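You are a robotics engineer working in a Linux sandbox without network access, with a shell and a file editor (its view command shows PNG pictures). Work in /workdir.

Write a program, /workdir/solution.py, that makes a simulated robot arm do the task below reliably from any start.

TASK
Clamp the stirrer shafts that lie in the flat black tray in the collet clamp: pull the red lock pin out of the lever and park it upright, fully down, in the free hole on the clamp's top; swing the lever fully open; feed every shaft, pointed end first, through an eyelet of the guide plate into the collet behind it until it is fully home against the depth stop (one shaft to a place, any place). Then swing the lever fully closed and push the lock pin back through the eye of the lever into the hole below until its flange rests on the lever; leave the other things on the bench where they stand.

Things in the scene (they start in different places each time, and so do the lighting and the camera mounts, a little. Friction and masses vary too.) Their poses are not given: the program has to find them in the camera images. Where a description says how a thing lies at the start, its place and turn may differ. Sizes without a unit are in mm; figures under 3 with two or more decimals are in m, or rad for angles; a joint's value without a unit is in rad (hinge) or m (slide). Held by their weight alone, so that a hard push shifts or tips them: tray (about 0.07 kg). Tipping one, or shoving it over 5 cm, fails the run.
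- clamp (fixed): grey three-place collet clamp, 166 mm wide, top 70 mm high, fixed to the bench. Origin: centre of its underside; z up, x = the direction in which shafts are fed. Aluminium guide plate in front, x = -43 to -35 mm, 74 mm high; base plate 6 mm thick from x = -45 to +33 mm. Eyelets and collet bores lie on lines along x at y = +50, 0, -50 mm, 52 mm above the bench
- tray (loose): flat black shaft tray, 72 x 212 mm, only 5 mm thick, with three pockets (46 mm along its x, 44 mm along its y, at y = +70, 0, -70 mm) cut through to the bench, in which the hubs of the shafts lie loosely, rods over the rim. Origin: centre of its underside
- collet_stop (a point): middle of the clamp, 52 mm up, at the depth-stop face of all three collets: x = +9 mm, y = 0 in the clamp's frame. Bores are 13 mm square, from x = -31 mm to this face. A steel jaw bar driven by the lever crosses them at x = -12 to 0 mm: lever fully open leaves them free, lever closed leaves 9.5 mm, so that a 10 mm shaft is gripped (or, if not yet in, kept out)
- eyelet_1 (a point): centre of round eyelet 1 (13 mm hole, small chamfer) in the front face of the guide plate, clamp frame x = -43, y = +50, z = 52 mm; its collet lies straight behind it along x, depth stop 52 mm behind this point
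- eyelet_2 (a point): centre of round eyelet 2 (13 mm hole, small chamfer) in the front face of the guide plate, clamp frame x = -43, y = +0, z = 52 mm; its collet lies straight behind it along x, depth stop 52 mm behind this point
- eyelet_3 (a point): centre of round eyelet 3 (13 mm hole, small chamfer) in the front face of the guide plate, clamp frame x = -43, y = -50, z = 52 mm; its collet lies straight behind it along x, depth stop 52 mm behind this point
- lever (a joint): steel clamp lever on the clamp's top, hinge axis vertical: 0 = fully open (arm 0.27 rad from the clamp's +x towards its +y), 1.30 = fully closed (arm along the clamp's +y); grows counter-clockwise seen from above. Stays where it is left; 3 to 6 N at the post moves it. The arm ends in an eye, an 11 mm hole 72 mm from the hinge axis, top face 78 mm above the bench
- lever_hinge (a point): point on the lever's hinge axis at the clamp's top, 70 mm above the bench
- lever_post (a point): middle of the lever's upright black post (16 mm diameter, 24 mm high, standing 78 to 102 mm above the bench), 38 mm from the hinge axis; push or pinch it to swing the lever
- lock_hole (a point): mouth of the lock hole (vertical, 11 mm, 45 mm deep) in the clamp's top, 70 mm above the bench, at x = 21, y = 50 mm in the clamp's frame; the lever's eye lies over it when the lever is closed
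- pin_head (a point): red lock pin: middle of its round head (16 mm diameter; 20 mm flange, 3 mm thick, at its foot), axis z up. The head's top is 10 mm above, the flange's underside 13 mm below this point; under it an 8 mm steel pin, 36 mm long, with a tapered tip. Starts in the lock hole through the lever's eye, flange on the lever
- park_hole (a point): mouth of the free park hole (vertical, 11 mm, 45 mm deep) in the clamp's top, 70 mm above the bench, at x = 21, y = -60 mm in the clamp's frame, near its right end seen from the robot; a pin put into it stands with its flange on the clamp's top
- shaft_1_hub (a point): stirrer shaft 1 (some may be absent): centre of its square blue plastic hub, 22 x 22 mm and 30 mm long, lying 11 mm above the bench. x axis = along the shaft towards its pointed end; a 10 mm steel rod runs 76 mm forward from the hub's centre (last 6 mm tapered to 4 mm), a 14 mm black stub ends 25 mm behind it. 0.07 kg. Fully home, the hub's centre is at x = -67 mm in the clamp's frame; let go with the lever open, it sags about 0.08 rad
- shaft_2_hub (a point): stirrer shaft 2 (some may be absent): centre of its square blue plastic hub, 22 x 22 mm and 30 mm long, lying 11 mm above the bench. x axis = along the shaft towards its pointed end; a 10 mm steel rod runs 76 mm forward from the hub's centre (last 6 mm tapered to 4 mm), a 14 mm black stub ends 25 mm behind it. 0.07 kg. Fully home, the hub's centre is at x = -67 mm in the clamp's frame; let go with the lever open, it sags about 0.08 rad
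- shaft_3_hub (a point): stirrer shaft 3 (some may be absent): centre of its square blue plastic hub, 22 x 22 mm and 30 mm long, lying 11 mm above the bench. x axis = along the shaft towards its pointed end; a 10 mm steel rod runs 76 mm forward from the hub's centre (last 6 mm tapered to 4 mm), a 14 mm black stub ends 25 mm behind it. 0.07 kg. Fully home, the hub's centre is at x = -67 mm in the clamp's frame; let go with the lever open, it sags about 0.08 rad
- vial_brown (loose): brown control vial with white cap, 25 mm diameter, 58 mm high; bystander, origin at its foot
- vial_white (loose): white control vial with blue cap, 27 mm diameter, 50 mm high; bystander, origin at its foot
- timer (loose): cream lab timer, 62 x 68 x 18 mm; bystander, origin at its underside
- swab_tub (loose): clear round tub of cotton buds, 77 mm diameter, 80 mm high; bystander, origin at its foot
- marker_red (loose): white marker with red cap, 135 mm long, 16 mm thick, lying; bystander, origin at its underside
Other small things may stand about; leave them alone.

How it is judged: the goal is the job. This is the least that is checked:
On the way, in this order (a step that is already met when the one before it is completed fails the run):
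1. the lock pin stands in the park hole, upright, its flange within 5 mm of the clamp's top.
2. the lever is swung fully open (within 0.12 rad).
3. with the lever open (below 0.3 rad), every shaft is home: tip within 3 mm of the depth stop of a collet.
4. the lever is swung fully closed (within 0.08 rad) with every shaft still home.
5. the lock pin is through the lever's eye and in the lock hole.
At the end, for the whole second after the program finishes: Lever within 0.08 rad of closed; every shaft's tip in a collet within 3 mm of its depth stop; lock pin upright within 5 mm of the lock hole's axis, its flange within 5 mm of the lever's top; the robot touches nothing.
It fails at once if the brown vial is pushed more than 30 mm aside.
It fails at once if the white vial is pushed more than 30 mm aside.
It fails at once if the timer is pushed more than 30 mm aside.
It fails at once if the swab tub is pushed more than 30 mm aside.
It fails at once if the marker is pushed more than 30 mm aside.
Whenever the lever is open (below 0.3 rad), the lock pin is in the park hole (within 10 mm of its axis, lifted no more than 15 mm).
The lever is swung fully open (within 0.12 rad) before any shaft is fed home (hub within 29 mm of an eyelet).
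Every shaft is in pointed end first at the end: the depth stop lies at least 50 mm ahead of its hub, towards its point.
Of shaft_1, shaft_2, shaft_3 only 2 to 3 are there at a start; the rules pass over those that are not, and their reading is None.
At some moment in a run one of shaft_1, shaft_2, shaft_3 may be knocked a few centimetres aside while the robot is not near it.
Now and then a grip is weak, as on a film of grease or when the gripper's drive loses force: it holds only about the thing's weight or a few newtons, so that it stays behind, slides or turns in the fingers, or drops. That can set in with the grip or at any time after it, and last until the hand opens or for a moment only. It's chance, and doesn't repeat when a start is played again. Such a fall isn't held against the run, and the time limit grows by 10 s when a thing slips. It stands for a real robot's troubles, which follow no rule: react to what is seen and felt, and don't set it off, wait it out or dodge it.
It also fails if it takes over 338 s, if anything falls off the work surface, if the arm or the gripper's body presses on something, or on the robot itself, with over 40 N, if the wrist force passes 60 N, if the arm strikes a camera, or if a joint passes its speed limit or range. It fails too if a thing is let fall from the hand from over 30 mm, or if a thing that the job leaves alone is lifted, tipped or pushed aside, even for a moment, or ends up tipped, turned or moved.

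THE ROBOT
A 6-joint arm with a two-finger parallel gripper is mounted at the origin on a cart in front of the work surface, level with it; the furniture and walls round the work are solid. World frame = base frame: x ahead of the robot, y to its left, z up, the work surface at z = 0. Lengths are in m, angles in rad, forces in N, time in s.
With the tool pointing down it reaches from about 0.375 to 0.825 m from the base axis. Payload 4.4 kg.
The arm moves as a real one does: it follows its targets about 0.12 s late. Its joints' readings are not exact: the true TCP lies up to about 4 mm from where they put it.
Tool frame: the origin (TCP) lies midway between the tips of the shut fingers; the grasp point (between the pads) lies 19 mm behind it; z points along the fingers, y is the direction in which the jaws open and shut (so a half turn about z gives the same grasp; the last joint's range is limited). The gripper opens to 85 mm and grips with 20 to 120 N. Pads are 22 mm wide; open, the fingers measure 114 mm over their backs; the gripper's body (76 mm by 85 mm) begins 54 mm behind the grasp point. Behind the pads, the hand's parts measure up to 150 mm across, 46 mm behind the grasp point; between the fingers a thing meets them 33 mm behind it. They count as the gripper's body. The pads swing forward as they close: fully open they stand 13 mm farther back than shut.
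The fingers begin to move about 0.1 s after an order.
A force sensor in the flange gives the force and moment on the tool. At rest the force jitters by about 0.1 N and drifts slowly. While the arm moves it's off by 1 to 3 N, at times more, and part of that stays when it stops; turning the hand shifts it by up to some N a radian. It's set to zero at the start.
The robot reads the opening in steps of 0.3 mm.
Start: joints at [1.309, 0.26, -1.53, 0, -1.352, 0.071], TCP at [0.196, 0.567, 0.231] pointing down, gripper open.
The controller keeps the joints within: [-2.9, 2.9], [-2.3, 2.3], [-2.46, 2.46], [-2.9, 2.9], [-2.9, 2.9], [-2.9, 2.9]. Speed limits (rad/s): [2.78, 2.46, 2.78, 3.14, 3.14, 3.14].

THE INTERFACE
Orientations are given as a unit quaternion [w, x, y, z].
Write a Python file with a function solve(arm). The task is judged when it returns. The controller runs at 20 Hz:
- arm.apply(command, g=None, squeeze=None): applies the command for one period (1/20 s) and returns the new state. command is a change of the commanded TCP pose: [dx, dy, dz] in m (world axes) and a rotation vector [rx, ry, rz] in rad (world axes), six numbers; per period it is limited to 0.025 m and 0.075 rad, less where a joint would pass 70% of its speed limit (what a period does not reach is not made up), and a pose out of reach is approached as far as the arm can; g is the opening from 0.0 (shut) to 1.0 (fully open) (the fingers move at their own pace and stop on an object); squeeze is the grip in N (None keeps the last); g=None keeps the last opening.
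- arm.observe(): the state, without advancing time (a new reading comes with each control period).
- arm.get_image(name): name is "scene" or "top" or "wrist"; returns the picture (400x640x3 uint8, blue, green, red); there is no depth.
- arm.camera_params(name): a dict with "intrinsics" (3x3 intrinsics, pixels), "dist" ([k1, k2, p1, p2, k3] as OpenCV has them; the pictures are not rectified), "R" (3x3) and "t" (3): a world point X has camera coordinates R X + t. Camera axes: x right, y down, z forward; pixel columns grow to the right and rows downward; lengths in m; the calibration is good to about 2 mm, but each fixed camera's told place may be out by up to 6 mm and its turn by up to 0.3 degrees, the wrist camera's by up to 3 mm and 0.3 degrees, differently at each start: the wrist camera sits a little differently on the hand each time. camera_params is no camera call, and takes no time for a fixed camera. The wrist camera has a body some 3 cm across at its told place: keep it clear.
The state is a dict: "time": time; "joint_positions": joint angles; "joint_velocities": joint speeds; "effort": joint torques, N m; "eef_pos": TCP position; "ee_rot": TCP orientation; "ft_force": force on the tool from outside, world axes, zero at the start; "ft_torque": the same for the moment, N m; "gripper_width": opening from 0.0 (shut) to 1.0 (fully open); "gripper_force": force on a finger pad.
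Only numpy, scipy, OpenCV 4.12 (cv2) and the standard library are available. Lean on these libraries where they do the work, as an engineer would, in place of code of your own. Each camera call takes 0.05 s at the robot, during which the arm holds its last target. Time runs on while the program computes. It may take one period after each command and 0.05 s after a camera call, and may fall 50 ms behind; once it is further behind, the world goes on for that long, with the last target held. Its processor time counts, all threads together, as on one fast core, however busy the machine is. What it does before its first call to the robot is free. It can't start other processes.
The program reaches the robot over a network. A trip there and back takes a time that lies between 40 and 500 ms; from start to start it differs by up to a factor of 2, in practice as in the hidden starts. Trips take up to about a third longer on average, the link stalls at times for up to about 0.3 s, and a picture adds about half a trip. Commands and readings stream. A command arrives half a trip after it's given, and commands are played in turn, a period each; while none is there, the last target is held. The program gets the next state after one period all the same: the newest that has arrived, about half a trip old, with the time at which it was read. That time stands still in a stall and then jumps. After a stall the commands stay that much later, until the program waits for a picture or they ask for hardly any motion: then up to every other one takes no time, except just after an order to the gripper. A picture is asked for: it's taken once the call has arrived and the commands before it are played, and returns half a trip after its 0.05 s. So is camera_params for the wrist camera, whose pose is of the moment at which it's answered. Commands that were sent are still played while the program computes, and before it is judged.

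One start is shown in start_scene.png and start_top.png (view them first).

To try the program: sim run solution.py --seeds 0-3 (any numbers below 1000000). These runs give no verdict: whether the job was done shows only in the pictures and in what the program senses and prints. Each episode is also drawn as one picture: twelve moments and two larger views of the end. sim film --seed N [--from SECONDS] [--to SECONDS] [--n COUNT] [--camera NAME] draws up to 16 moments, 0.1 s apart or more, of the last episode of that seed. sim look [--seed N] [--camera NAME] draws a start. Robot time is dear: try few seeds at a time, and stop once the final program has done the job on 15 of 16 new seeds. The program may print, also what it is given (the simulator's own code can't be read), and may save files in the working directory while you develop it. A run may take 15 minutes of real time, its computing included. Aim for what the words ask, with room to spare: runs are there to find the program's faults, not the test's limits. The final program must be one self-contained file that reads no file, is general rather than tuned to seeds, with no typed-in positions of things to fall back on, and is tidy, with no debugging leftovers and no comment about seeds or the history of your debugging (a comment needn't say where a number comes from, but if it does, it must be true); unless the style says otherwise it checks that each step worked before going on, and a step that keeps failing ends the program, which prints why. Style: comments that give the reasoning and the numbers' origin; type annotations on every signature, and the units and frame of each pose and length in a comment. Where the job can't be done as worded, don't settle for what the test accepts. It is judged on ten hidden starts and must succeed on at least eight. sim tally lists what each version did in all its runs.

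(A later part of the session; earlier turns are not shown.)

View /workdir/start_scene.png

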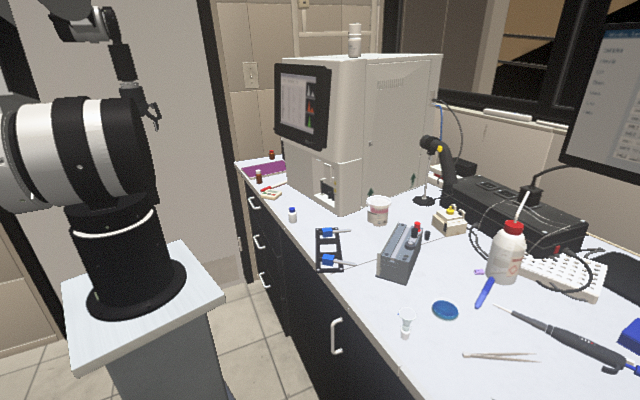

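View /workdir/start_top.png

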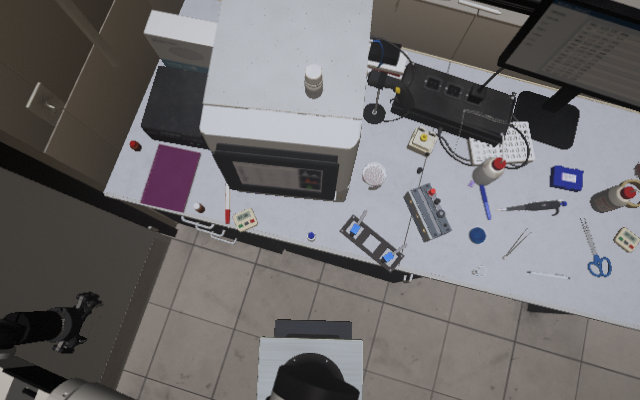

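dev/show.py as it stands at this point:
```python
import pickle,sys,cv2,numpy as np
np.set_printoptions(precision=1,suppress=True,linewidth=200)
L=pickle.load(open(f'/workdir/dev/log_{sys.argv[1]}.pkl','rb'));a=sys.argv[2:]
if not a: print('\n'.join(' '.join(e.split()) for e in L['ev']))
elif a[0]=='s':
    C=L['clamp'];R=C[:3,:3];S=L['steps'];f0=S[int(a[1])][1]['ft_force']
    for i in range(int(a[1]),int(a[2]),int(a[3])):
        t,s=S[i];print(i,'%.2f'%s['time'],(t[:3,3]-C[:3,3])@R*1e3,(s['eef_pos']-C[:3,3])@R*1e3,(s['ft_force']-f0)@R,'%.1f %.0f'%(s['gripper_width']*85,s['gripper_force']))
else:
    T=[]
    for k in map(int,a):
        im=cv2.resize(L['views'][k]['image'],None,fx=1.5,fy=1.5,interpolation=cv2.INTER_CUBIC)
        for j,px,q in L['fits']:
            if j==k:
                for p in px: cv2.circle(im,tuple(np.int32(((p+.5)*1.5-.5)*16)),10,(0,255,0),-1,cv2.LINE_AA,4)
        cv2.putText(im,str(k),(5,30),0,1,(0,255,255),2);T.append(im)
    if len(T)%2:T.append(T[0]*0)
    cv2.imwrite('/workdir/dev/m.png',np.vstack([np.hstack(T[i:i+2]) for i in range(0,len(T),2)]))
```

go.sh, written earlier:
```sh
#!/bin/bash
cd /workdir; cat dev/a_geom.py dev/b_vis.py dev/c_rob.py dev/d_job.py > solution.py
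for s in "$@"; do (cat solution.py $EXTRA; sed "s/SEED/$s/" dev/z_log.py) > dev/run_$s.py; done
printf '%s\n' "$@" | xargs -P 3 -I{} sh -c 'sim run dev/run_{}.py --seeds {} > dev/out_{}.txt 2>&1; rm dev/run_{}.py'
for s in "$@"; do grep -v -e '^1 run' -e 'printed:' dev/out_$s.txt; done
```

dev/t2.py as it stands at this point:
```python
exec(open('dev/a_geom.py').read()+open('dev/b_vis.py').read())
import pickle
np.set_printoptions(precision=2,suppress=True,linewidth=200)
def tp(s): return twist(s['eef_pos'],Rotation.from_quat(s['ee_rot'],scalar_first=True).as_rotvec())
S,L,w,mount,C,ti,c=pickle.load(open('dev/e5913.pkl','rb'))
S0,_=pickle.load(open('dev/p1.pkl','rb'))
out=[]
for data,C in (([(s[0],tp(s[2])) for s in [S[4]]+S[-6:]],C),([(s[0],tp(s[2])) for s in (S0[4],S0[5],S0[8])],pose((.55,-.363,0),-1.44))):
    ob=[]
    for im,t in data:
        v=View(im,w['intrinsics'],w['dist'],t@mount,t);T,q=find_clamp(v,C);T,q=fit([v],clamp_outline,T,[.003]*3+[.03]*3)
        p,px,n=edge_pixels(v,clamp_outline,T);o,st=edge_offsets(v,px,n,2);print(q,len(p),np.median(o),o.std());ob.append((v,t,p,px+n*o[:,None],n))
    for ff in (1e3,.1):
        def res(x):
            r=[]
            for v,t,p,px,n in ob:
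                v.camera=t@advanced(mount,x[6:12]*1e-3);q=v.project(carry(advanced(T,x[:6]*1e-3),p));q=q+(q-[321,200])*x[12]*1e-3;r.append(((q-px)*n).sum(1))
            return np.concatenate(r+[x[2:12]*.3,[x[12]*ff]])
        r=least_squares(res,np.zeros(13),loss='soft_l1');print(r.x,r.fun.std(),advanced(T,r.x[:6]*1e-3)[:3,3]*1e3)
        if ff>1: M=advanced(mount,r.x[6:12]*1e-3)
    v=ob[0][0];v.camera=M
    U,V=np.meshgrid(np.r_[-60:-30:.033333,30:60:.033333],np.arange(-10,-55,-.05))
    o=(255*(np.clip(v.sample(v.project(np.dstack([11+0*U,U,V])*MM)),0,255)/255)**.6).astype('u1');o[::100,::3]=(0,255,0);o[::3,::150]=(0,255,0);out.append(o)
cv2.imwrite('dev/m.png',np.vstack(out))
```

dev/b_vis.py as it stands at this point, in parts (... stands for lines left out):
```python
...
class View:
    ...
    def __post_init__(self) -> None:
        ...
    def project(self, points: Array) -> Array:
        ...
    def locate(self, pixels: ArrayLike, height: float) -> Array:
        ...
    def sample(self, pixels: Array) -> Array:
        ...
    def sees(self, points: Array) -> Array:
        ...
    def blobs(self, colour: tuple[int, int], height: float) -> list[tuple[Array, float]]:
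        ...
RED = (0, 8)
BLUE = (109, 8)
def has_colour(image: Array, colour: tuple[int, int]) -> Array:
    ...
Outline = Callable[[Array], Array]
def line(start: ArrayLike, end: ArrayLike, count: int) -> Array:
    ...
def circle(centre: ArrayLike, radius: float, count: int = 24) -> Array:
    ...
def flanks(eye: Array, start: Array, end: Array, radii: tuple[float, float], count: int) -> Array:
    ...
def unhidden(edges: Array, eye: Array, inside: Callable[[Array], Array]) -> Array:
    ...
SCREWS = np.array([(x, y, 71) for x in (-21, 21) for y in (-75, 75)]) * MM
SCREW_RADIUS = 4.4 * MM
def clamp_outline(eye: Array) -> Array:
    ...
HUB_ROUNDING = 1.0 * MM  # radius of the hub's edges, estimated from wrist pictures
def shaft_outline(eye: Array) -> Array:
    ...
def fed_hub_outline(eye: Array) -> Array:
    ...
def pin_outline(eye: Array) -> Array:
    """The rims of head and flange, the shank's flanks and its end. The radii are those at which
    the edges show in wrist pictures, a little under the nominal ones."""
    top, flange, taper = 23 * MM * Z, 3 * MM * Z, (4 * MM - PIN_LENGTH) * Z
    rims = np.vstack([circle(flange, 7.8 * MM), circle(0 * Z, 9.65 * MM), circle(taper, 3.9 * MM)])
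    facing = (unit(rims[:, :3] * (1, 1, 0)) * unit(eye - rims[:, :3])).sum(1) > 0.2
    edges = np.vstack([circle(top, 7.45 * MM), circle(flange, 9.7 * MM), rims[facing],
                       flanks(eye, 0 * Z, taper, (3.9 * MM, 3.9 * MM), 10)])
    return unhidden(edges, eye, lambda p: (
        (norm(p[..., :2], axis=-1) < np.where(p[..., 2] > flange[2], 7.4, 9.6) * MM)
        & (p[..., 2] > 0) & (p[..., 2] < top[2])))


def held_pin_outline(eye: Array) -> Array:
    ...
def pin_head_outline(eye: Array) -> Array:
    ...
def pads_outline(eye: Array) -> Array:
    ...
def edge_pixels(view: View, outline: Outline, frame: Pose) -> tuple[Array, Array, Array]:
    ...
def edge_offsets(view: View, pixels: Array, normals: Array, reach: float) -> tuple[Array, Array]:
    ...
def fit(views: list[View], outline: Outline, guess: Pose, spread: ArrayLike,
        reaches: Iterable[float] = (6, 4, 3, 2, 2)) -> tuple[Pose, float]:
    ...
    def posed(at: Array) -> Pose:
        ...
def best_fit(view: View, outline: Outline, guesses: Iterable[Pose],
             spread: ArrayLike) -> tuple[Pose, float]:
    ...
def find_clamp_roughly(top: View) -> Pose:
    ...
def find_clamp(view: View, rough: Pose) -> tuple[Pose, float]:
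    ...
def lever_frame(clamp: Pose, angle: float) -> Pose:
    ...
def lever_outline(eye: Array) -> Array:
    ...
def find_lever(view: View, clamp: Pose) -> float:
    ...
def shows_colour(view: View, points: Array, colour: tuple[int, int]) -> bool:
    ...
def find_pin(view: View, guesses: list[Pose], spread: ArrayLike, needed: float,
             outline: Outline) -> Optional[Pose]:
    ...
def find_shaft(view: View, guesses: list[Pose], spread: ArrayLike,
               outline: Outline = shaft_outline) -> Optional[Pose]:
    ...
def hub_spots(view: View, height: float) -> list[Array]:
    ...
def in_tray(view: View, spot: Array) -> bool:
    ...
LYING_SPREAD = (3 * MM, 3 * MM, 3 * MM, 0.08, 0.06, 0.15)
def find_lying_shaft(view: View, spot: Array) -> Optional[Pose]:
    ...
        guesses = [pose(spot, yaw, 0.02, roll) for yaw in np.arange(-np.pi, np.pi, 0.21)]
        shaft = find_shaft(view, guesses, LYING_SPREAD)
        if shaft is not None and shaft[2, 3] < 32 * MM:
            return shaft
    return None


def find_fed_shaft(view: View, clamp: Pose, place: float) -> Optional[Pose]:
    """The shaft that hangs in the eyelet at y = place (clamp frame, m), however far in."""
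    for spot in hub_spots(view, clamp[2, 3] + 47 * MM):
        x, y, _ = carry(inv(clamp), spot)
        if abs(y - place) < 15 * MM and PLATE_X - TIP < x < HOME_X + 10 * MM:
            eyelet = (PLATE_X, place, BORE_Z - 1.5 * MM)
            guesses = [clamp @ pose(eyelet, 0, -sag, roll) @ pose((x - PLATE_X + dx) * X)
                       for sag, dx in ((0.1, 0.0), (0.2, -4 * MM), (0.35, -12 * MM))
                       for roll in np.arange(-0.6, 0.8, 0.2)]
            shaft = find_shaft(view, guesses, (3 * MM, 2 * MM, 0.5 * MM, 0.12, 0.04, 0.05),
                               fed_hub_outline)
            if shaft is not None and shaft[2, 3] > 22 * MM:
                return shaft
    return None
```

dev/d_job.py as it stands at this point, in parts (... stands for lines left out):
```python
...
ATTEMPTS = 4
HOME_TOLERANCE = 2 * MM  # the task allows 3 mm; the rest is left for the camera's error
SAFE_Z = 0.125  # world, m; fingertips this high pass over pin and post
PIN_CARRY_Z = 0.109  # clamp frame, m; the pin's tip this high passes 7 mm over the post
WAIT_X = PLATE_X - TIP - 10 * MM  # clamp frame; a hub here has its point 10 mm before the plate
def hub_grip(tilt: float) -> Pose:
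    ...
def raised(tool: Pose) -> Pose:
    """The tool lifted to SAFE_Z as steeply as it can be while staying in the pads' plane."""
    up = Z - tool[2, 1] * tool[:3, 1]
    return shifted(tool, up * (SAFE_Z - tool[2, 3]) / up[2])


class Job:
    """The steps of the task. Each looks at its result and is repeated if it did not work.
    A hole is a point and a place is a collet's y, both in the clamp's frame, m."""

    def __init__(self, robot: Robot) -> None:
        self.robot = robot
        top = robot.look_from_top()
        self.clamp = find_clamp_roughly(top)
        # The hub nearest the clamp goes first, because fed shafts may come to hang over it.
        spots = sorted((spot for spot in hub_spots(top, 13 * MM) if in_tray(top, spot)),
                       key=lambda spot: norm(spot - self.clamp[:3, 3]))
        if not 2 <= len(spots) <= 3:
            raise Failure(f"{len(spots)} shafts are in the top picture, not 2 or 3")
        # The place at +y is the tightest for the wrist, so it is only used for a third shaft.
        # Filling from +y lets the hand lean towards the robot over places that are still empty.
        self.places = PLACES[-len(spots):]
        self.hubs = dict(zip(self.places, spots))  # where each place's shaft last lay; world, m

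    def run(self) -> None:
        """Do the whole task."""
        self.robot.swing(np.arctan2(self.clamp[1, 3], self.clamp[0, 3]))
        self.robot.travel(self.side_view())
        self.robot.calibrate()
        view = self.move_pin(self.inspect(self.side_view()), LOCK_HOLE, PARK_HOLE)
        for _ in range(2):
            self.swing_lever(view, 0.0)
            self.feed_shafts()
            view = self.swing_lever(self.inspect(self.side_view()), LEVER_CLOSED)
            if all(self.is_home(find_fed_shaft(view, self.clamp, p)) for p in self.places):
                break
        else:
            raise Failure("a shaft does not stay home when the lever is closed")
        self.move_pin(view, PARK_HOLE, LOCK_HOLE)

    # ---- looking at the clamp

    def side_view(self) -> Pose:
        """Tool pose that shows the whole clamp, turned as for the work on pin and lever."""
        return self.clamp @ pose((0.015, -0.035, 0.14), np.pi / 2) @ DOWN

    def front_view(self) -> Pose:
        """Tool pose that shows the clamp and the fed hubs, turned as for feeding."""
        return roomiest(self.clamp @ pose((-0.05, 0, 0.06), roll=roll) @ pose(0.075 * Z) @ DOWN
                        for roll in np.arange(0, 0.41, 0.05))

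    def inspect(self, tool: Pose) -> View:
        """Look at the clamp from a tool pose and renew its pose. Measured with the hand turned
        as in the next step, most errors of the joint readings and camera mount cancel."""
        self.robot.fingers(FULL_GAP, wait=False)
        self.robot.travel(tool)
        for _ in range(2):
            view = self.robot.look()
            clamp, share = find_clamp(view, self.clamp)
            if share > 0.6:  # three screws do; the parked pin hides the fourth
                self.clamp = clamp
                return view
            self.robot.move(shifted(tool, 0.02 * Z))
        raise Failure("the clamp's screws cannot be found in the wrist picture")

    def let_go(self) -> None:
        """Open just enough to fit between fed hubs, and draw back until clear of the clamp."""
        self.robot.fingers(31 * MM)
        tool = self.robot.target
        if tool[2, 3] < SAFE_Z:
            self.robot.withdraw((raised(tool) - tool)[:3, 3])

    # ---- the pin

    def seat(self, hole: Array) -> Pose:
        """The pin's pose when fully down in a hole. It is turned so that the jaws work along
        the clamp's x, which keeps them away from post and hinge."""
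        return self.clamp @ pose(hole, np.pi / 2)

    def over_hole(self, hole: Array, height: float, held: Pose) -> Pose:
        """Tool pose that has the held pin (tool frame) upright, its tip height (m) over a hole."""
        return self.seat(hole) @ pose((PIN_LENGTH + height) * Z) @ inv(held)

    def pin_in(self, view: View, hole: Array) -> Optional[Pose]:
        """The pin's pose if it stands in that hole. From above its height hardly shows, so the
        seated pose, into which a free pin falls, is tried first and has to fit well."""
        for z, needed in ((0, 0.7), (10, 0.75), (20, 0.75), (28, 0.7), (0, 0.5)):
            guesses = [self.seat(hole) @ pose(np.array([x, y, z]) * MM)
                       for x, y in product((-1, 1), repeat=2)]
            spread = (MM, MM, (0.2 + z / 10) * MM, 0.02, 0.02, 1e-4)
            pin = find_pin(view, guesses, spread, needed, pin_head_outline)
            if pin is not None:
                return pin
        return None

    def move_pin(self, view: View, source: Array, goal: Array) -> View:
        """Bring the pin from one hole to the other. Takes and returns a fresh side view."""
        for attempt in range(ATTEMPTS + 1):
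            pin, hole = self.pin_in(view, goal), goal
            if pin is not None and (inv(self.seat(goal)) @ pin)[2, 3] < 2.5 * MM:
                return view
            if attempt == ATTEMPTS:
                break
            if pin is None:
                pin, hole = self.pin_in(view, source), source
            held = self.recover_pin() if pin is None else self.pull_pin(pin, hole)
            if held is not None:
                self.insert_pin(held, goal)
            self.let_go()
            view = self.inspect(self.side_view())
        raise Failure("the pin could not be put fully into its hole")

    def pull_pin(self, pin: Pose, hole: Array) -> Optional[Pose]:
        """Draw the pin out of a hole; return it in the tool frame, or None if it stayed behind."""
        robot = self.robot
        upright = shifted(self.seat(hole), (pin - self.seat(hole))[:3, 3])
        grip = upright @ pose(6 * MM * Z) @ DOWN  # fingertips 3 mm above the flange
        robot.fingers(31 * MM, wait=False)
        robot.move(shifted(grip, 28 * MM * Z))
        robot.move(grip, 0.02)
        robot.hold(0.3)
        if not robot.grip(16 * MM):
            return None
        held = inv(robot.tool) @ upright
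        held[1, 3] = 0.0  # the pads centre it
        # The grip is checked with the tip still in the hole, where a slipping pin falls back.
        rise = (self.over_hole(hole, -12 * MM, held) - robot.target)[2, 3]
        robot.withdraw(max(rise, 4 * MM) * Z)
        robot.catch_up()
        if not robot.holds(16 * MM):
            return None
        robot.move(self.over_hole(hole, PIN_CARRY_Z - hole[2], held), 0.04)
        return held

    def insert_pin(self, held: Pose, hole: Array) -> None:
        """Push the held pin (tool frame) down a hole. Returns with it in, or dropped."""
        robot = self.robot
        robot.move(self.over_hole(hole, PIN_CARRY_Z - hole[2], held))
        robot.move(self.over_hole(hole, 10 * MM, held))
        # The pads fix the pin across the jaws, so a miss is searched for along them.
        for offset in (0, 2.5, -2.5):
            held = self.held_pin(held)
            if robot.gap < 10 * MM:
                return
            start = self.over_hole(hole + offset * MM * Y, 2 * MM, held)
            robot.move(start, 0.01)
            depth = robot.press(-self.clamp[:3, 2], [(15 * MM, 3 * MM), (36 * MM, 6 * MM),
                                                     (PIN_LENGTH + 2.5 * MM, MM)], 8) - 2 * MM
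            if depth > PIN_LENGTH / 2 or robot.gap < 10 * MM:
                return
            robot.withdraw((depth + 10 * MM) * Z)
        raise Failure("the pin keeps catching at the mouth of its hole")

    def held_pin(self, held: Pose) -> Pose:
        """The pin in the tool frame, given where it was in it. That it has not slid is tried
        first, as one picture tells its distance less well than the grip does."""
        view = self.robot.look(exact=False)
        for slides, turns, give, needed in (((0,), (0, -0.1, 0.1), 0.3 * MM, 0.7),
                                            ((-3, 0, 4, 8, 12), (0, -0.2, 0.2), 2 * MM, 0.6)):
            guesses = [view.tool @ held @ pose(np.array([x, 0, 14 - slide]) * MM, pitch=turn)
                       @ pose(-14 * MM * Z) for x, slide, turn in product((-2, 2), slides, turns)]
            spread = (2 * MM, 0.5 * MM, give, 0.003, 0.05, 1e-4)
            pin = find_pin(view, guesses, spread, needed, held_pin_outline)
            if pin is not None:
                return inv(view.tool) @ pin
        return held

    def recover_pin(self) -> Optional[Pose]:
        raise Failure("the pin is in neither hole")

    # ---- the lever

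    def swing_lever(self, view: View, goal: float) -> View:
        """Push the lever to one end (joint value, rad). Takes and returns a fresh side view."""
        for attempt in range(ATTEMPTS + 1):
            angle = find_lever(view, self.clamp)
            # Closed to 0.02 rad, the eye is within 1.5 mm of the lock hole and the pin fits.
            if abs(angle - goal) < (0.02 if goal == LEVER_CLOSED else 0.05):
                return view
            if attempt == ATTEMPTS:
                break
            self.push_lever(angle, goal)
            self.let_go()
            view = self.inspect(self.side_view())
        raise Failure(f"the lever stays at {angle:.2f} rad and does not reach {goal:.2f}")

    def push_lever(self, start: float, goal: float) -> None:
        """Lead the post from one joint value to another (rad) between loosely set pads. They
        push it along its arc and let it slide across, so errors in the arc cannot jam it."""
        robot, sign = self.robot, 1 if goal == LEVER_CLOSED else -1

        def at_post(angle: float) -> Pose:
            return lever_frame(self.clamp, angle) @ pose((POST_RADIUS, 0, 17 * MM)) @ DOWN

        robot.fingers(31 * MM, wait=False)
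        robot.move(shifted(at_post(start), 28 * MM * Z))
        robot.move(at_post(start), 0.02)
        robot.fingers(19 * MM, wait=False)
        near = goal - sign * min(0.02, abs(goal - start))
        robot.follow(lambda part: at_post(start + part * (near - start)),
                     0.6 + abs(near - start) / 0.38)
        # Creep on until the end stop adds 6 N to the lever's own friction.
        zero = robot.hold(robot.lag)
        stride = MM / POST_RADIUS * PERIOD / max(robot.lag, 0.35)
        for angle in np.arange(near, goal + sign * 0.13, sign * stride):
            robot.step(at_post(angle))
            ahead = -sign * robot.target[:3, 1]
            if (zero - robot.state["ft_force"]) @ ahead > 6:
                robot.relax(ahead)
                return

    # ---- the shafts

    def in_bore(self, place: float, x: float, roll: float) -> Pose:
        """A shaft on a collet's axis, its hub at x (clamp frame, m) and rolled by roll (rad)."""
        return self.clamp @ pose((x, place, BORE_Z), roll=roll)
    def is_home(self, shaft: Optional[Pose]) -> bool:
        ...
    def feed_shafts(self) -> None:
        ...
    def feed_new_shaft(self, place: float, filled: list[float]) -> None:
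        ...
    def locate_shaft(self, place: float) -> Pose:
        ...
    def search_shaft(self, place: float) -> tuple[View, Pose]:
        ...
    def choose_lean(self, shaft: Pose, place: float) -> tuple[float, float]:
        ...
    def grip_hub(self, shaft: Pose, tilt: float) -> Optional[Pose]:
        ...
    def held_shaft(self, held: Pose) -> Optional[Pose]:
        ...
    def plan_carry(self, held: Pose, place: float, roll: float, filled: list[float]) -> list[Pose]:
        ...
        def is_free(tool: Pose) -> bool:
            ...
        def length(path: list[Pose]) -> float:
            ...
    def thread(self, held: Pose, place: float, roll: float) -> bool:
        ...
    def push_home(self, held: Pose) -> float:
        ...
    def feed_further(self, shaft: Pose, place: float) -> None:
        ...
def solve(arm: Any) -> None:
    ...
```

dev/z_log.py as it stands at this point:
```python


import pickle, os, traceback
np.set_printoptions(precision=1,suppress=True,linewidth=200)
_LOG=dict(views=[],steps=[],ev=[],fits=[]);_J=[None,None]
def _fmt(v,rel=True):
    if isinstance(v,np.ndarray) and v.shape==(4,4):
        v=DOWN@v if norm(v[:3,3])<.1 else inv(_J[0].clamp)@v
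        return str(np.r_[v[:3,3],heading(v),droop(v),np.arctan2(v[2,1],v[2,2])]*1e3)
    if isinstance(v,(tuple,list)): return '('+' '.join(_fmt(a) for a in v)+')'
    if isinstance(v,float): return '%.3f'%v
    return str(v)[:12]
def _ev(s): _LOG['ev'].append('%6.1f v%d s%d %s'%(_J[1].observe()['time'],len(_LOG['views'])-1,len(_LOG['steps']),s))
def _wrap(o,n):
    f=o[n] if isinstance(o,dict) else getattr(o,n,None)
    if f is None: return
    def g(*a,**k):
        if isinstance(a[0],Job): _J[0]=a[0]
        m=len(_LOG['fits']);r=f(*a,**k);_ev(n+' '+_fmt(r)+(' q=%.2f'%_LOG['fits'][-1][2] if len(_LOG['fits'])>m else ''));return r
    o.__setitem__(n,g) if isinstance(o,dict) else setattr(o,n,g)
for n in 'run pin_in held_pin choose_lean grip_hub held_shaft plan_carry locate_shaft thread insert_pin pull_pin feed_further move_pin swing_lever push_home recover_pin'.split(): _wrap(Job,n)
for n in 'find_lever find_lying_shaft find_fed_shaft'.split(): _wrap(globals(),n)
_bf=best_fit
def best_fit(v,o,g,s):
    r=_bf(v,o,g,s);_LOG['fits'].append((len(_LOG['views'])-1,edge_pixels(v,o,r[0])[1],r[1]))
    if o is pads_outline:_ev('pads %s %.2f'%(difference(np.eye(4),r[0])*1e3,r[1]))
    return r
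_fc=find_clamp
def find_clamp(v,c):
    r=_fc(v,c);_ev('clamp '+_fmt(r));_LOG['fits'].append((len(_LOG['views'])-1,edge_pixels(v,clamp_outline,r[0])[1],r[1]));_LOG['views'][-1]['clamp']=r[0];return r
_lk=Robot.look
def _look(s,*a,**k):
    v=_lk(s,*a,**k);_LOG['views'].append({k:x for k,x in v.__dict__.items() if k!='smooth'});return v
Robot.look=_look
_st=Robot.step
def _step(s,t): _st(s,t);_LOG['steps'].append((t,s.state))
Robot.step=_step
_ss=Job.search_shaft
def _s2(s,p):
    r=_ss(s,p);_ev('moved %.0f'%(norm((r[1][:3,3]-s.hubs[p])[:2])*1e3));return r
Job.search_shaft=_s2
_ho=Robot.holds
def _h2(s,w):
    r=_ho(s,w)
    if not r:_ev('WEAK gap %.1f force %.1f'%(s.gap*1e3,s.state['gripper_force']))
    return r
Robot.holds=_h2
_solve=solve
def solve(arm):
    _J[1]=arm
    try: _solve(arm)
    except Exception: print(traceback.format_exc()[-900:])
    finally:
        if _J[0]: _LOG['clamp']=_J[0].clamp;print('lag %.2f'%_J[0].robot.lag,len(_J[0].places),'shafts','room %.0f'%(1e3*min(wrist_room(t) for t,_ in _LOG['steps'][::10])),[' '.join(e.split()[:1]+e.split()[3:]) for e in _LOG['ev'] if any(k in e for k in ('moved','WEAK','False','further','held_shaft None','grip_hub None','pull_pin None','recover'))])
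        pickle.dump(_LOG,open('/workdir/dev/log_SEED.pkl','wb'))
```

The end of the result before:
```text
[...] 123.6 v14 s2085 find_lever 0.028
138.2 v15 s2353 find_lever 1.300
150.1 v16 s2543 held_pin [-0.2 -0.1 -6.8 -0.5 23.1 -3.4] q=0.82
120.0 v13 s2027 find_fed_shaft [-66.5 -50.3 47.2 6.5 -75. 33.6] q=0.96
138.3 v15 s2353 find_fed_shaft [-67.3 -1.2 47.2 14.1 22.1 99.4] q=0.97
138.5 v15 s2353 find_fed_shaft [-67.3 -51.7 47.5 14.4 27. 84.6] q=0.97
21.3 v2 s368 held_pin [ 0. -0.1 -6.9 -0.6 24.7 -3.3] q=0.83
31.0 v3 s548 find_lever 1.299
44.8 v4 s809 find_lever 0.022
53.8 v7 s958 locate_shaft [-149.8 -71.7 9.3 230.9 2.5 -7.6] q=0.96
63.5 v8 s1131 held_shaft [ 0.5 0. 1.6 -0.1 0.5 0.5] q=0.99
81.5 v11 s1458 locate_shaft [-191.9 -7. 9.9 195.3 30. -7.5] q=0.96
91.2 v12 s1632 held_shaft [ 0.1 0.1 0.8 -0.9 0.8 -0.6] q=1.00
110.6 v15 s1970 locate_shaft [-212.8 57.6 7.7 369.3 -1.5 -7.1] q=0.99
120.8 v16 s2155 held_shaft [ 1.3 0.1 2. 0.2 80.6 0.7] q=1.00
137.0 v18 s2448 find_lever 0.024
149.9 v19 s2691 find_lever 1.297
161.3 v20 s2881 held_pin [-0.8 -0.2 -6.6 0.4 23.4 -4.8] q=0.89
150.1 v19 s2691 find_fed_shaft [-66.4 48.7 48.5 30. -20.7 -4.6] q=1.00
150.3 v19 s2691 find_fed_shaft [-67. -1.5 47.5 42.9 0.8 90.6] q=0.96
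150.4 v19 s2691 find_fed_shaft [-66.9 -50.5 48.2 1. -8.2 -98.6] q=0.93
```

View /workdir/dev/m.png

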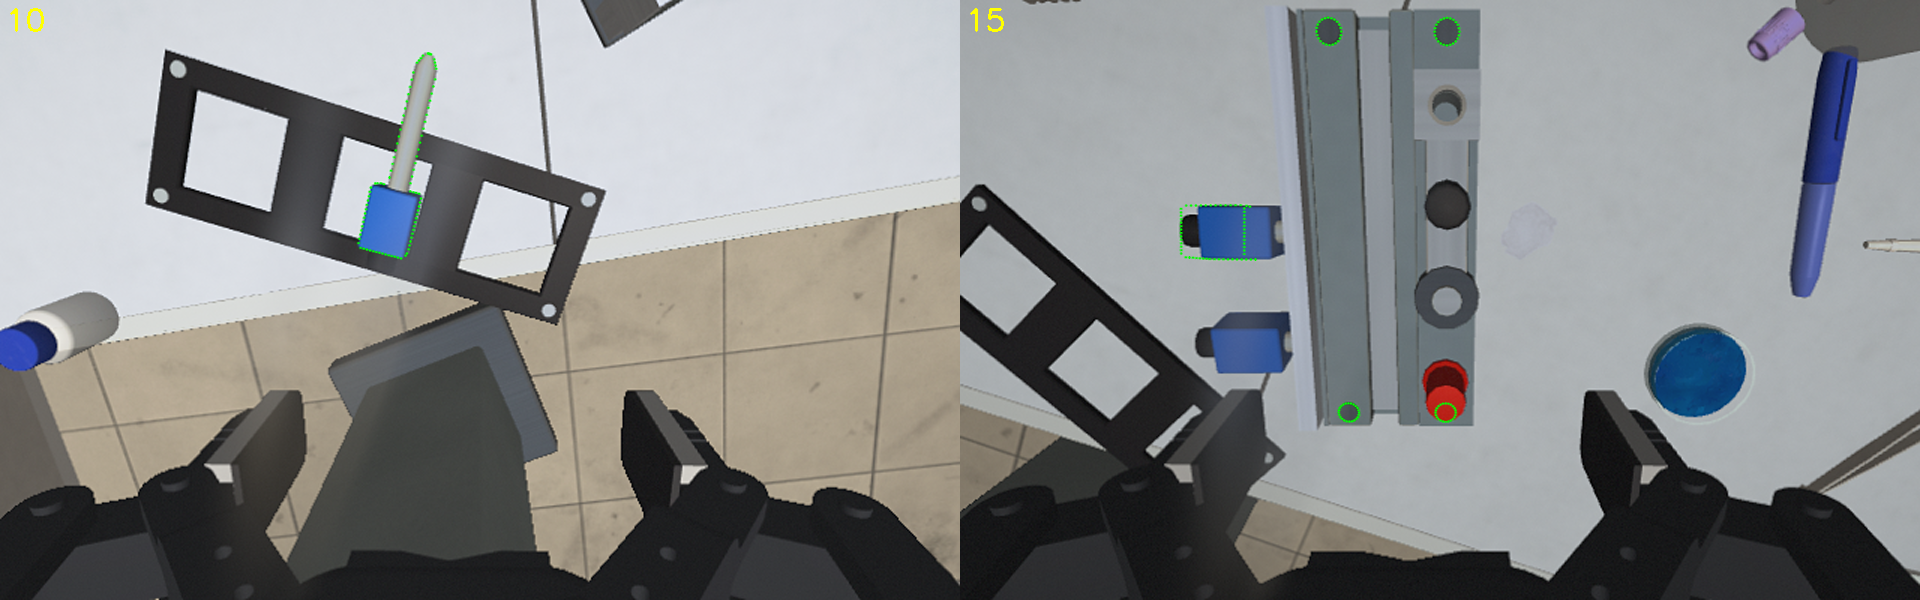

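```bash
cd /workdir; python3 - <<'E'
exec(open('dev/ed.py').read())
s=open('dev/b_vis.py').read();s=s[:s.index('def find_fed_shaft')]+'''def find_fed_shaft(view: View, clamp: Pose, place: float) -> Optional[Pose]:
    """The shaft that hangs in the eyelet at y = place (clamp frame, m), however far in."""
    spots = [carry(inv(clamp), spot) for spot in hub_spots(view, clamp[2, 3] + 47 * MM)]
    # Trials as (hub's x, sag): home, either clamped or loose; then wherever blue shows. The
    # less of it is in, the more it sags, and the nearer to the plate its hub seems.
    trials = [[(HOME_X, 0.0), (HOME_X, 0.08)]]
    trials += [[(x + dx * MM, sag) for dx, sag in ((3, 0.1), (0, 0.1), (-3, 0.1), (-2, 0.2),
                                                   (-6, 0.2), (-8, 0.3), (-14, 0.35))]
               for x, y, _ in spots if abs(y - place) < 20 * MM and PLATE_X - TIP < x < PLATE_X]
    eyelet = (PLATE_X, place, BORE_Z - 2 * MM)  # the rod rests on the eyelet's lower edge
    for trial in trials:
        guesses = [clamp @ pose(eyelet, 0, -sag, roll) @ pose((x - PLATE_X) * X)
                   for x, sag in trial for roll in np.arange(-0.4, 0.7, 0.2)]
        shaft = find_shaft(view, guesses, (3 * MM, 2 * MM, 0.5 * MM, 0.12, 0.04, 0.05),
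                           fed_hub_outline)
        if shaft is not None and shaft[2, 3] > 22 * MM:
            return shaft
    return None


LYING_PIN_SPREAD = (2 * MM, 3 * MM, 3 * MM, 0.15, 0.08, 1e-4)


def find_lying_pin(view: View, clamp: Pose) -> Optional[Pose]:
    """The pin on its side on the clamp or on the bench around it; its x axis points up."""
    for height, half_size in ((81 * MM, (0.045, 0.085)), (12 * MM, (0.25, 0.25))):
        for spot, area in view.blobs(RED, clamp[2, 3] + height):
            if 200 < area / MM ** 2 < 700 and (abs(carry(inv(clamp), spot)[:2]) < half_size).all():
                # Resting on flange and tip, it slopes by 6 mm in 32 mm.
                guesses = [pose(spot, yaw, 0.19 - np.pi / 2) @ pose(-11 * MM * Z)
                           for yaw in np.arange(-np.pi, np.pi, 0.15)]
                pin = find_pin(view, guesses, LYING_PIN_SPREAD, 0.6, pin_outline)
                if pin is not None:
                    return pin
    return None


'''
open('dev/b_vis.py','w').write(s)
sub('b_vis.py','> 105)','> 90)','''rims[facing],
''','''rims[facing],
                       flanks(eye, flange, top, (7.8 * MM, 7.8 * MM), 4),
''',"the shank's flanks and its end","the flanks and the shank's end")
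block('d_job.py','    def recover_pin','    # ---- the lever','''    def recover_pin(self) -> Optional[Pose]:
        """Pick up a dropped pin by its head; return it, upright again, in the tool frame."""
        robot = self.robot
        robot.travel(shifted(self.side_view(), 0.1 * Z))
        first = robot.look()
        pin = find_lying_pin(first, self.clamp)
        if pin is None:
            raise Failure("the pin is in neither hole and is not to be seen around the clamp")
        # side is +1 if the tip will point to the tool's +x; the other grip would turn further.
        side = -1 if pin[:3, 2] @ self.clamp[:3, 1] > 0 else 1

        def grip_of(lying: Pose) -> Pose:
            """Leaning 0.3 rad away from the tip does part of the righting."""
            yaw = np.arctan2(-side * lying[1, 2], -side * lying[0, 2])
            return pose(carry(lying, 17 * MM * Z), yaw, -0.3 * side) @ pose(-6 * MM * Z) @ DOWN

        robot.travel(raised(grip_of(pin)) @ pose(-0.02 * Z))
        pin, _ = fit([first, robot.look()], pin_outline, pin, LYING_PIN_SPREAD, (8, 6, 4, 3, 2))
        robot.fingers(28 * MM, wait=False)
        robot.travel(shifted(grip_of(pin), 25 * MM * Z))
        if robot.press(-Z, [(25 * MM, 2.5 * MM)], 5) < 21 * MM or not robot.grip(16 * MM):
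            return None
        slant = np.arccos(-pin[:3, 2] @ robot.tool[:3, 2])
        robot.withdraw((0.15 - robot.target[2, 3]) * Z)
        self.right_pin(side, slant)
        held = self.held_pin(DOWN @ pose(-10 * MM * Z))
        return held if robot.gap > 10 * MM else None

    def right_pin(self, side: int, slant: float) -> None:
        """Turn the held pin from slant (rad off the tool's z, towards side * x) to upright: its
        tip is set against an end face of the clamp and its head led round it, turning in the pads."""
        def leading(angle: float, standoff: float = 0.0) -> Pose:
            arm = 50 * MM  # from the middle of the grip to the start of the taper
            y = 87 * MM + standoff + arm * np.sin(angle)  # end face plus the shank's radius
            return self.clamp @ pose((HINGE[0], -side * y, 50 * MM + arm * np.cos(angle)),
                                     np.pi / 2) @ DOWN

        self.robot.travel(shifted(leading(slant, 8 * MM), 0.075 * Z))
        self.robot.move(leading(slant, 8 * MM), 0.05)
        self.robot.move(leading(slant), 0.008)
        self.robot.follow(lambda part: leading(slant * (1 - part)), 4.0)
        self.robot.withdraw(50 * MM * Z - side * 8 * MM * self.clamp[:3, 1])

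''')
sub('d_job.py','else 0.05)','else 0.06)')
sub('z_log.py','find_lever find_lying_shaft','find_lever find_lying_pin find_lying_shaft')
E
cat > dev/x_pin.py <<'E'

_ip=Job.insert_pin;_n=[0]
def _ins(s,held,hole):
    _n[0]+=1
    if _n[0]==1:
        u=(s.clamp[0,3]*1e4)%1;a=s.robot.target;s.robot.move(advanced(a,(.2+.7*u)*difference(a,s.over_hole(hole,PIN_CARRY_Z-hole[2],held))));s.robot.fingers(.022);s.robot.fingers(0.)
    _ip(s,held,hole)
Job.insert_pin=_ins
def _stop(*a): raise Failure('test over, pin parked')
Job.swing_lever=_stop
E
cat > dev/x_sh.py <<'E'

_mode=['pivot','drop',None,'mid',None,'early',None];_cur=[None];_ph=Job.push_home;_th=Job.thread;_fn=Job.feed_new_shaft;_ff=Job.feed_further
def _f(s,*a): _cur[0]=_mode.pop(0) if _mode else None;_fn(s,*a)
def _f2(s,*a): _cur[0]=_mode.pop(0) if _mode else None;_ff(s,*a)
def _t(s,*a):
    r=s.robot
    if _cur[0]=='drop': r.fingers(.03);r.fingers(0.)
    if _cur[0]=='pivot':
        t=r.target;tip=t@a[0]@pose(TIP*X)
        r.fingers(.0222,wait=False);r.hold(.05);r.fingers(0.)
    return _th(s,*a)
def _p(s,h):
    m=_cur[0];_cur[0]=None
    if m in('mid','early'):
        s.robot.press(s.clamp[:3,0],[(.034 if m=='mid' else .018,.003)],7);s.robot.fingers(.03);s.robot.fingers(0.)
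    return _ph(s,h)
Job.feed_new_shaft=_f;Job.thread=_t;Job.push_home=_p;Job.feed_further=_f2
_fs=Job.feed_shafts
def _e(s): _fs(s);raise Failure('test over, shafts home')
Job.feed_shafts=_e
E
EXTRA=dev/x_pin.py dev/go.sh 3 5 6;  for s in 3 5 6; do python3 dev/show.py $s | tail -n +5; done; EXTRA=dev/x_sh.py dev/go.sh 4 16; for s in 4 16; do python3 dev/show.py $s | tail -n +16| grep -v -e clamp -e choose; done
```

```text
seed 3: ran (120.65 s, 2.93 s of it while the program computed)
  peaks (forces smoothed over 0.04 s; joint_speed as a share of its limit): {'wrist_N': 40.01, 'joint_speed': 0.64}
    Gave up: the pin keeps catching at the mouth of its hole.
    lag 0.29 2 shafts room 82 ['58.4 recover_pin [ 0. -0. -10. 0. -0. -0.] q=0.43', '99.6 recover_pin [ 2.6 0.1 -10.6 -0. 306.6 -0. ] q=0.89']
seed 3 drawn, picture: /workdir/pics/film_27_3.png
seed 5: ran (137.37 s, 2.96 s of it while the program computed)
  peaks (forces smoothed over 0.04 s; joint_speed as a share of its limit): {'wrist_N': 28.27, 'joint_speed': 0.4}
    Gave up: test over, pin parked.
    lag 0.43 2 shafts room 52 ['16.0 WEAK gap 15.2 force 1.4', '18.3 WEAK gap 15.2 force 2.5', '66.1 recover_pin [ 0. -0. -10. 0. -0. -0.] q=0.53', '107.7 recover_pin [ 4.4 0.1 -10.9 -0. 259.1 -0. ] q=0.84']
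seed 5 drawn, picture: /workdir/pics/film_26_5.png
seed 6: ran (34.46 s, 1.33 s of it while the program computed)
  peaks (forces smoothed over 0.04 s; joint_speed as a share of its limit): {'wrist_N': 5.06, 'joint_speed': 0.4}
    Gave up: the pin is in neither hole and is not to be seen around the clamp.
    lag 0.36 2 shafts room 59 []
seed 6 drawn, picture: /workdir/pics/film_25_6.png
18.7 v1 s315 pull_pin [-0.6 -0. -6.7 -0.8 1.1 0.2]
24.0 v2 s400 held_pin [-0.6 -0. -6.7 -0.8 1.1 0.2] q=0.50
24.0 v2 s400 insert_pin None q=0.50
27.8 v3 s462 clamp ([ 0. 0.1 -0. -0.3 0.7 1.9] 1.000)
28.0 v3 s462 pin_in None q=0.46
28.2 v3 s462 pin_in None q=0.41
31.0 v4 s505 find_lying_pin [ 119. 3.2 11. -2825.4 -1475.5 -134.2] q=0.85
58.4 v6 s1009 held_pin [ 0. -0. -10. 0. -0. -0.] q=0.43
58.4 v6 s1009 recover_pin [ 0. -0. -10. 0. -0. -0.] q=0.43
62.2 v7 s1073 held_pin [ 0. -0. -10. 0. -0. -0.] q=0.47
67.8 v7 s1183 insert_pin None q=0.47
72.3 v8 s1260 clamp ([ 0. 0. 0. 0.5 -0.4 1.2] 0.938)
72.6 v8 s1260 pin_in None q=0.50
72.8 v8 s1260 pin_in None q=0.37
75.9 v9 s1303 find_lying_pin [ 13.4 -65.8 86.7 -1815.1 -1518. 272.3] q=0.71
99.6 v11 s1745 held_pin [ 2.6 0.1 -10.6 -0. 306.6 -0. ] q=0.89
99.6 v11 s1745 recover_pin [ 2.6 0.1 -10.6 -0. 306.6 -0. ] q=0.89
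103.3 v12 s1810 held_pin [ 2.6 0. -10.3 0. 313.5 0.2] q=0.89
108.5 v13 s1908 held_pin [ 2.7 0.1 -10. 0. 313. 0.3] q=1.00
113.8 v14 s2005 held_pin [ -2.3 0.2 -7.9 0.1 549.6 0.4] q=0.84
16.0 v1 s250 WEAK gap 15.2 force 1.4
18.3 v1 s268 WEAK gap 15.2 force 2.5
23.7 v1 s348 pull_pin [-0.6 -0. -6.7 -0.6 1.1 0.2]
29.2 v2 s430 held_pin [-0.6 -0. -6.7 -0.6 1.1 0.2] q=0.50
29.2 v2 s430 insert_pin None q=0.50
32.8 v3 s483 clamp ([-0.1 0.2 0.1 -0.5 1.6 3.4] 1.000)
33.1 v3 s483 pin_in None q=0.35
33.2 v3 s483 pin_in None q=0.35
36.4 v4 s529 find_lying_pin [ 123.8 -35.3 17. -217. -1507.7 196.2] q=0.75
66.1 v6 s1075 held_pin [ 0. -0. -10. 0. -0. -0.] q=0.53
66.1 v6 s1075 recover_pin [ 0. -0. -10. 0. -0. -0.] q=0.53
70.1 v7 s1139 held_pin [ 0. -0. -10. 0. -0. -0.] q=0.47
74.2 v7 s1222 insert_pin None q=0.47
78.1 v8 s1280 clamp ([-0.3 0.2 -0.3 -0.7 2.5 3.1] 0.878)
78.3 v8 s1280 pin_in None q=0.46
78.5 v8 s1280 pin_in None q=0.35
81.6 v9 s1326 find_lying_pin [ 20.9 -62.2 80.9 1471.6 -1542.9 -3085.3] q=0.81
107.7 v11 s1810 held_pin [ 4.4 0.1 -10.9 -0. 259.1 -0. ] q=0.84
107.7 v11 s1810 recover_pin [ 4.4 0.1 -10.9 -0. 259.1 -0. ] q=0.84
111.5 v12 s1875 held_pin [ 2.2 0.2 -10.2 0. 359.3 0.7] q=1.00
117.2 v13 s1977 held_pin [ 0. 0.2 -9.1 0.1 462.9 1.3] q=0.79
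123.1 v14 s2084 held_pin [ 2.3 0.2 -10. -0. 359.8 2. ] q=0.92
130.0 v14 s2222 insert_pin None q=0.92
135.7 v15 s2317 clamp ([-0.5 0.5 0. 1. 1.3 1.9] 0.792)
135.8 v15 s2317 pin_in [ 20.6 -59.8 70. 1570.7 22.6 -5.9] q=0.98
135.8 v15 s2317 move_pin View(image=a q=0.98
19.4 v1 s310 pull_pin [-0.6 -0. -6.7 -0.6 1.1 0.2]
25.2 v2 s395 held_pin [-0.6 -0. -6.7 -0.6 1.1 0.2] q=0.50
25.2 v2 s395 insert_pin None q=0.50
29.5 v3 s460 clamp ([ 0. 0.1 -0. -0.2 0.7 2.1] 1.000)
29.7 v3 s460 pin_in None q=0.34
29.9 v3 s460 pin_in None q=0.44
33.0 v4 s504 find_lying_pin None q=0.55
seed 4: ran (173.28 s, 4.95 s of it while the program computed)
  peaks (forces smoothed over 0.04 s; joint_speed as a share of its limit): {'wrist_N': 25.23, 'joint_speed': 0.44}
    Gave up: the wrist has no room to pick up and feed this shaft.
    lag 0.27 3 shafts room 23 ['52.7 moved 9', '88.1 feed_further None', '97.0 moved 8', '127.9 moved 8', '165.7 moved 167']
seed 4 drawn, picture: /workdir/pics/film_28_4.png
seed 16: ran (231.94 s, 6.62 s of it while the program computed)
  peaks (forces smoothed over 0.04 s; joint_speed as a share of its limit): {'wrist_N': 23.86, 'joint_speed': 0.43}
    Gave up: no shaft could be fed home at y = -50 mm.
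    lag 0.33 3 shafts room 20 ['55.5 moved 10', '87.8 moved 9', '95.9 WEAK gap 21.7 force 6.8', '103.3 held_shaft None q=0.42', '103.3 thread False q=0.42', '116.4 moved 98', '150.2 moved 9', '187.2 WEAK gap 0.0 force 0.0', '188.6 WEAK gap 0.0 force 0.0', '189.9 WEAK gap 0.0 force 0.0', '190.6 grip_hub None', '190.6 feed_further None', '203.6 WEAK gap 0.0 force 0.0', '204.9 WEAK gap 0.0 force 0.0', '206.2 WEAK gap 0.0 force 0.0', '206.9 grip_hub None', '206.9 feed_further None', '219.9 WEAK gap 0.0 force 0.0', '221.3 WEAK gap 0.0 force 0.0', '222.6 WEAK gap 0.0 force 0.0', '223.3 grip_hub None', '223.3 feed_further None']
seed 16 drawn, picture: /workdir/pics/film_29_16.png
49.3 v5 s877 find_fed_shaft None q=0.00
49.4 v5 s877 find_fed_shaft None q=0.00
49.5 v5 s877 find_fed_shaft None q=0.14
52.7 v6 s929 find_lying_shaft [-148.5 -76. 9.9 1139.6 4.5 18.8] q=0.97
52.7 v6 s929 moved 9
55.1 v7 s970 locate_shaft [-149. -76.4 9.8 1139.2 21.4 -3.8] q=0.97
59.9 v7 s1054 grip_hub [-0.9 0. 0.9 -0. 80.4 -0. ]
61.9 v7 s1094 plan_carry ([ -128. 50.3 51.3 -31.4 -74. -2740.4])
65.5 v8 s1146 held_shaft [ -4.9 0.1 -10.9 -10.8 335. -4.6] q=0.94
72.3 v8 s1283 push_home -0.076
72.3 v8 s1283 thread True q=0.94
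78.3 v9 s1379 find_fed_shaft [ -72.2 48.9 47.5 10.7 -106.8 95.8] q=1.00
78.4 v9 s1379 find_fed_shaft None q=0.00
78.5 v9 s1379 find_fed_shaft None q=0.12
84.2 v9 s1482 grip_hub [ 0.2 0. 0.1 0. -159.3 -0. ]
88.1 v9 s1559 push_home -0.065
88.1 v9 s1559 feed_further None
93.2 v10 s1645 find_fed_shaft [ -65.3 49.2 49.8 -12.9 -101. 136.9] q=1.00
93.4 v10 s1645 find_fed_shaft None q=0.00
93.5 v10 s1645 find_fed_shaft None q=0.13
97.0 v11 s1697 find_lying_shaft [-209.2 -41. 9.5 996.7 14.6 17.7] q=0.99
97.0 v11 s1697 moved 8
99.5 v12 s1737 locate_shaft [-209.7 -41. 8.4 996.6 -1.9 -2.7] q=0.99
104.3 v12 s1823 grip_hub [ 0.8 0. 1.6 -0. 0.7 -0. ]
106.9 v12 s1873 plan_carry ([ -190.8 -29.7 50.4 -0.1 -0.7 -2941.6] [ -129.8 0.3 50.4 -0.1 -0.7 -2941.6])
110.6 v13 s1936 held_shaft [ 1. 0. 2.4 -0.1 0.7 -0.4] q=0.98
118.2 v13 s2087 push_home -0.066
118.2 v13 s2087 thread True q=0.98
123.4 v14 s2176 find_fed_shaft [-65.3 49.3 49.8 -12.1 -98.3 139.5] q=1.00
123.5 v14 s2176 find_fed_shaft [-65.5 0.1 49.7 7.3 -98.4 110.3] q=1.00
123.6 v14 s2176 find_fed_shaft None q=0.16
127.9 v15 s2253 find_lying_shaft [-272. -14.2 10.1 854.5 40.9 11.2] q=0.96
127.9 v15 s2253 moved 8
130.4 v16 s2293 locate_shaft [-272.8 -14.6 8.4 853.1 3.9 -3. ] q=0.96
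135.2 v16 s2378 grip_hub [ 0.9 0. 1.8 -0. 78.6 -0. ]
137.7 v16 s2426 plan_carry ([ -140.8 -49.8 50.2 -7.9 -78.2 -3041.3] [ -129.8 -49.8 50.2 -7.9 -78.2 -3041.3])
140.8 v17 s2480 held_shaft [ 1.5 -0. 2.7 4.1 78.6 0.5] q=0.91
151.5 v17 s2678 push_home -0.064
151.5 v17 s2678 thread True q=0.91
157.6 v18 s2776 find_fed_shaft [-65.4 49.3 49.8 -13.5 -99.7 137.5] q=1.00
157.7 v18 s2776 find_fed_shaft [-65.6 0.1 49.7 5.3 -95.9 106.4] q=1.00
158.1 v18 s2776 find_fed_shaft None q=0.67
165.5 v20 s2897 find_lying_shaft None q=0.41
165.7 v20 s2897 find_lying_shaft [-107.6 -45.6 16. -126.2 -94. -264.6] q=0.86
165.7 v20 s2897 moved 167
171.6 v21 s3007 locate_shaft [-105.4 -45.7 17.3 -100.2 -466.3 -283.9] q=0.86
51.6 v5 s892 find_fed_shaft None q=0.10
51.8 v5 s892 find_fed_shaft None q=0.21
51.9 v5 s892 find_fed_shaft None q=0.23
55.5 v6 s952 find_lying_shaft [-149. -115. 11.6 758.7 25. 20.2] q=0.98
55.5 v6 s952 moved 10
58.1 v7 s995 locate_shaft [-149.7 -115.4 12.1 762. 39. -2.3] q=0.98
63.2 v7 s1083 grip_hub [ 0.3 0. 1.8 -0. 0.3 -0. ]
65.7 v7 s1132 plan_carry ([ -129.3 50.5 50.3 -0.1 -0.3 -2841.6])
69.7 v8 s1190 held_shaft [ -0.9 -0.7 -11.3 -7.4 283.7 -1.7] q=0.90
78.6 v8 s1366 push_home -0.066
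78.6 v8 s1366 thread True q=0.90
84.1 v9 s1458 find_fed_shaft [-65.4 48.9 49.8 9.8 -92.5 192.4] q=1.00
84.2 v9 s1458 find_fed_shaft None q=0.26
84.3 v9 s1458 find_fed_shaft None q=0.28
87.8 v10 s1515 find_lying_shaft [-198.4 -52.2 11.8 629.8 46. 18. ] q=0.94
87.8 v10 s1515 moved 9
90.3 v11 s1558 locate_shaft [-199.2 -52.3 10.4 627.4 25.6 -4. ] q=0.94
95.9 v11 s1649 WEAK gap 21.7 force 6.8
97.8 v11 s1665 grip_hub [-0.7 0. 0.5 -0. 81.3 -0. ]
99.6 v11 s1701 plan_carry ([ -128.3 0.1 51.6 -16.2 -79.7 -2940.9])
103.3 v12 s1751 held_shaft None q=0.42
103.3 v12 s1751 thread False q=0.42
109.6 v13 s1850 find_fed_shaft [-65.5 49.8 49.9 -9.9 -85.8 292.3] q=1.00
110.0 v13 s1850 find_fed_shaft None q=0.26
110.1 v13 s1850 find_fed_shaft None q=0.25
116.4 v15 s1954 find_lying_shaft [-131.1 19.7 11.9 -126.1 25.3 2.9] q=1.00
116.4 v15 s1954 moved 98
120.5 v16 s2026 locate_shaft [-131.6 20.1 10.3 -128. 0.5 -6.6] q=1.00
125.6 v16 s2115 grip_hub [ 1.2 -0. -0.8 0. -239.6 -0. ]
128.1 v16 s2166 plan_carry ([-131.8 20.3 112.7 -129.6 240.5 3134.8] [ -129.9 0.4 113. 0. 239.6 -3141.6] [ -130. 0. 53. 0. 239.6 -3141.6])
132.2 v17 s2237 held_shaft [ 0.6 -0. -2.8 1.9 -239.6 -0.6] q=0.96
139.9 v17 s2390 push_home -0.067
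139.9 v17 s2390 thread True q=0.96
145.5 v18 s2481 find_fed_shaft [-65.3 49. 49.9 7.1 -95.6 193.8] q=1.00
145.6 v18 s2481 find_fed_shaft [-65.7 0. 49.4 -0.4 -83. -10.4] q=1.00
145.7 v18 s2481 find_fed_shaft None q=0.28
150.2 v19 s2556 find_lying_shaft [-239.2 5.4 10.5 421.9 43.2 11.2] q=0.96
150.2 v19 s2556 moved 9
153.1 v20 s2599 locate_shaft [-240.4 5.4 9.3 421. 36.1 -3.9] q=0.96
158.2 v20 s2688 grip_hub [-0.1 0. 0.9 -0. 80.5 -0. ]
160.5 v20 s2735 plan_carry ([ -164.9 -50. 51.1 -0. -80.5 -3141.6] [ -128.9 -50. 51.1 -0. -80.5 -3141.6])
163.9 v21 s2791 held_shaft [ 0.1 -0.1 1. 3.4 80.5 -0. ] q=0.90
174.9 v21 s2998 push_home -0.064
174.9 v21 s2998 thread True q=0.90
180.9 v22 s3098 find_fed_shaft [-65.5 49. 49.7 10.8 -92.1 187.6] q=1.00
181.0 v22 s3098 find_fed_shaft [-65.7 0. 49.2 3.8 -91.8 -13.7] q=1.00
181.3 v22 s3098 find_fed_shaft [-107. -45.6 29.2 8.2 -133. -115.3] q=0.93
187.2 v22 s3207 WEAK gap 0.0 force 0.0
188.6 v22 s3221 WEAK gap 0.0 force 0.0
189.9 v22 s3235 WEAK gap 0.0 force 0.0
190.6 v22 s3242 grip_hub None
190.6 v22 s3242 feed_further None
197.2 v23 s3353 find_fed_shaft [-65.3 48.9 49.8 8.7 -95.4 189.7] q=1.00
197.3 v23 s3353 find_fed_shaft [-65.5 -0.1 49.6 -0.8 -97.8 -16.1] q=1.00
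197.7 v23 s3353 find_fed_shaft [-106.4 -45.4 30.2 11.2 -137.7 -117.7] q=0.93
203.6 v23 s3462 WEAK gap 0.0 force 0.0
204.9 v23 s3476 WEAK gap 0.0 force 0.0
206.2 v23 s3490 WEAK gap 0.0 force 0.0
206.9 v23 s3497 grip_hub None
206.9 v23 s3497 feed_further None
213.5 v24 s3609 find_fed_shaft [-65.4 48.9 49.9 8.3 -95. 188. ] q=1.00
213.6 v24 s3609 find_fed_shaft [-65.7 -0. 49.2 5.5 -93.1 -21.5] q=1.00
214.0 v24 s3609 find_fed_shaft [-106.4 -45.4 30.2 9.7 -136.6 -118.6] q=0.92
219.9 v24 s3718 WEAK gap 0.0 force 0.0
221.3 v24 s3732 WEAK gap 0.0 force 0.0
222.6 v24 s3746 WEAK gap 0.0 force 0.0
223.3 v24 s3753 grip_hub None
223.3 v24 s3753 feed_further None
229.8 v25 s3864 find_fed_shaft [-65.4 49. 49.8 8.9 -95.6 189.9] q=1.00
229.9 v25 s3864 find_fed_shaft [-65.6 -0. 49.4 3.3 -94.4 -17. ] q=1.00
230.2 v25 s3864 find_fed_shaft [-107. -45.5 29.2 9.3 -130.7 -114.5] q=0.93
```

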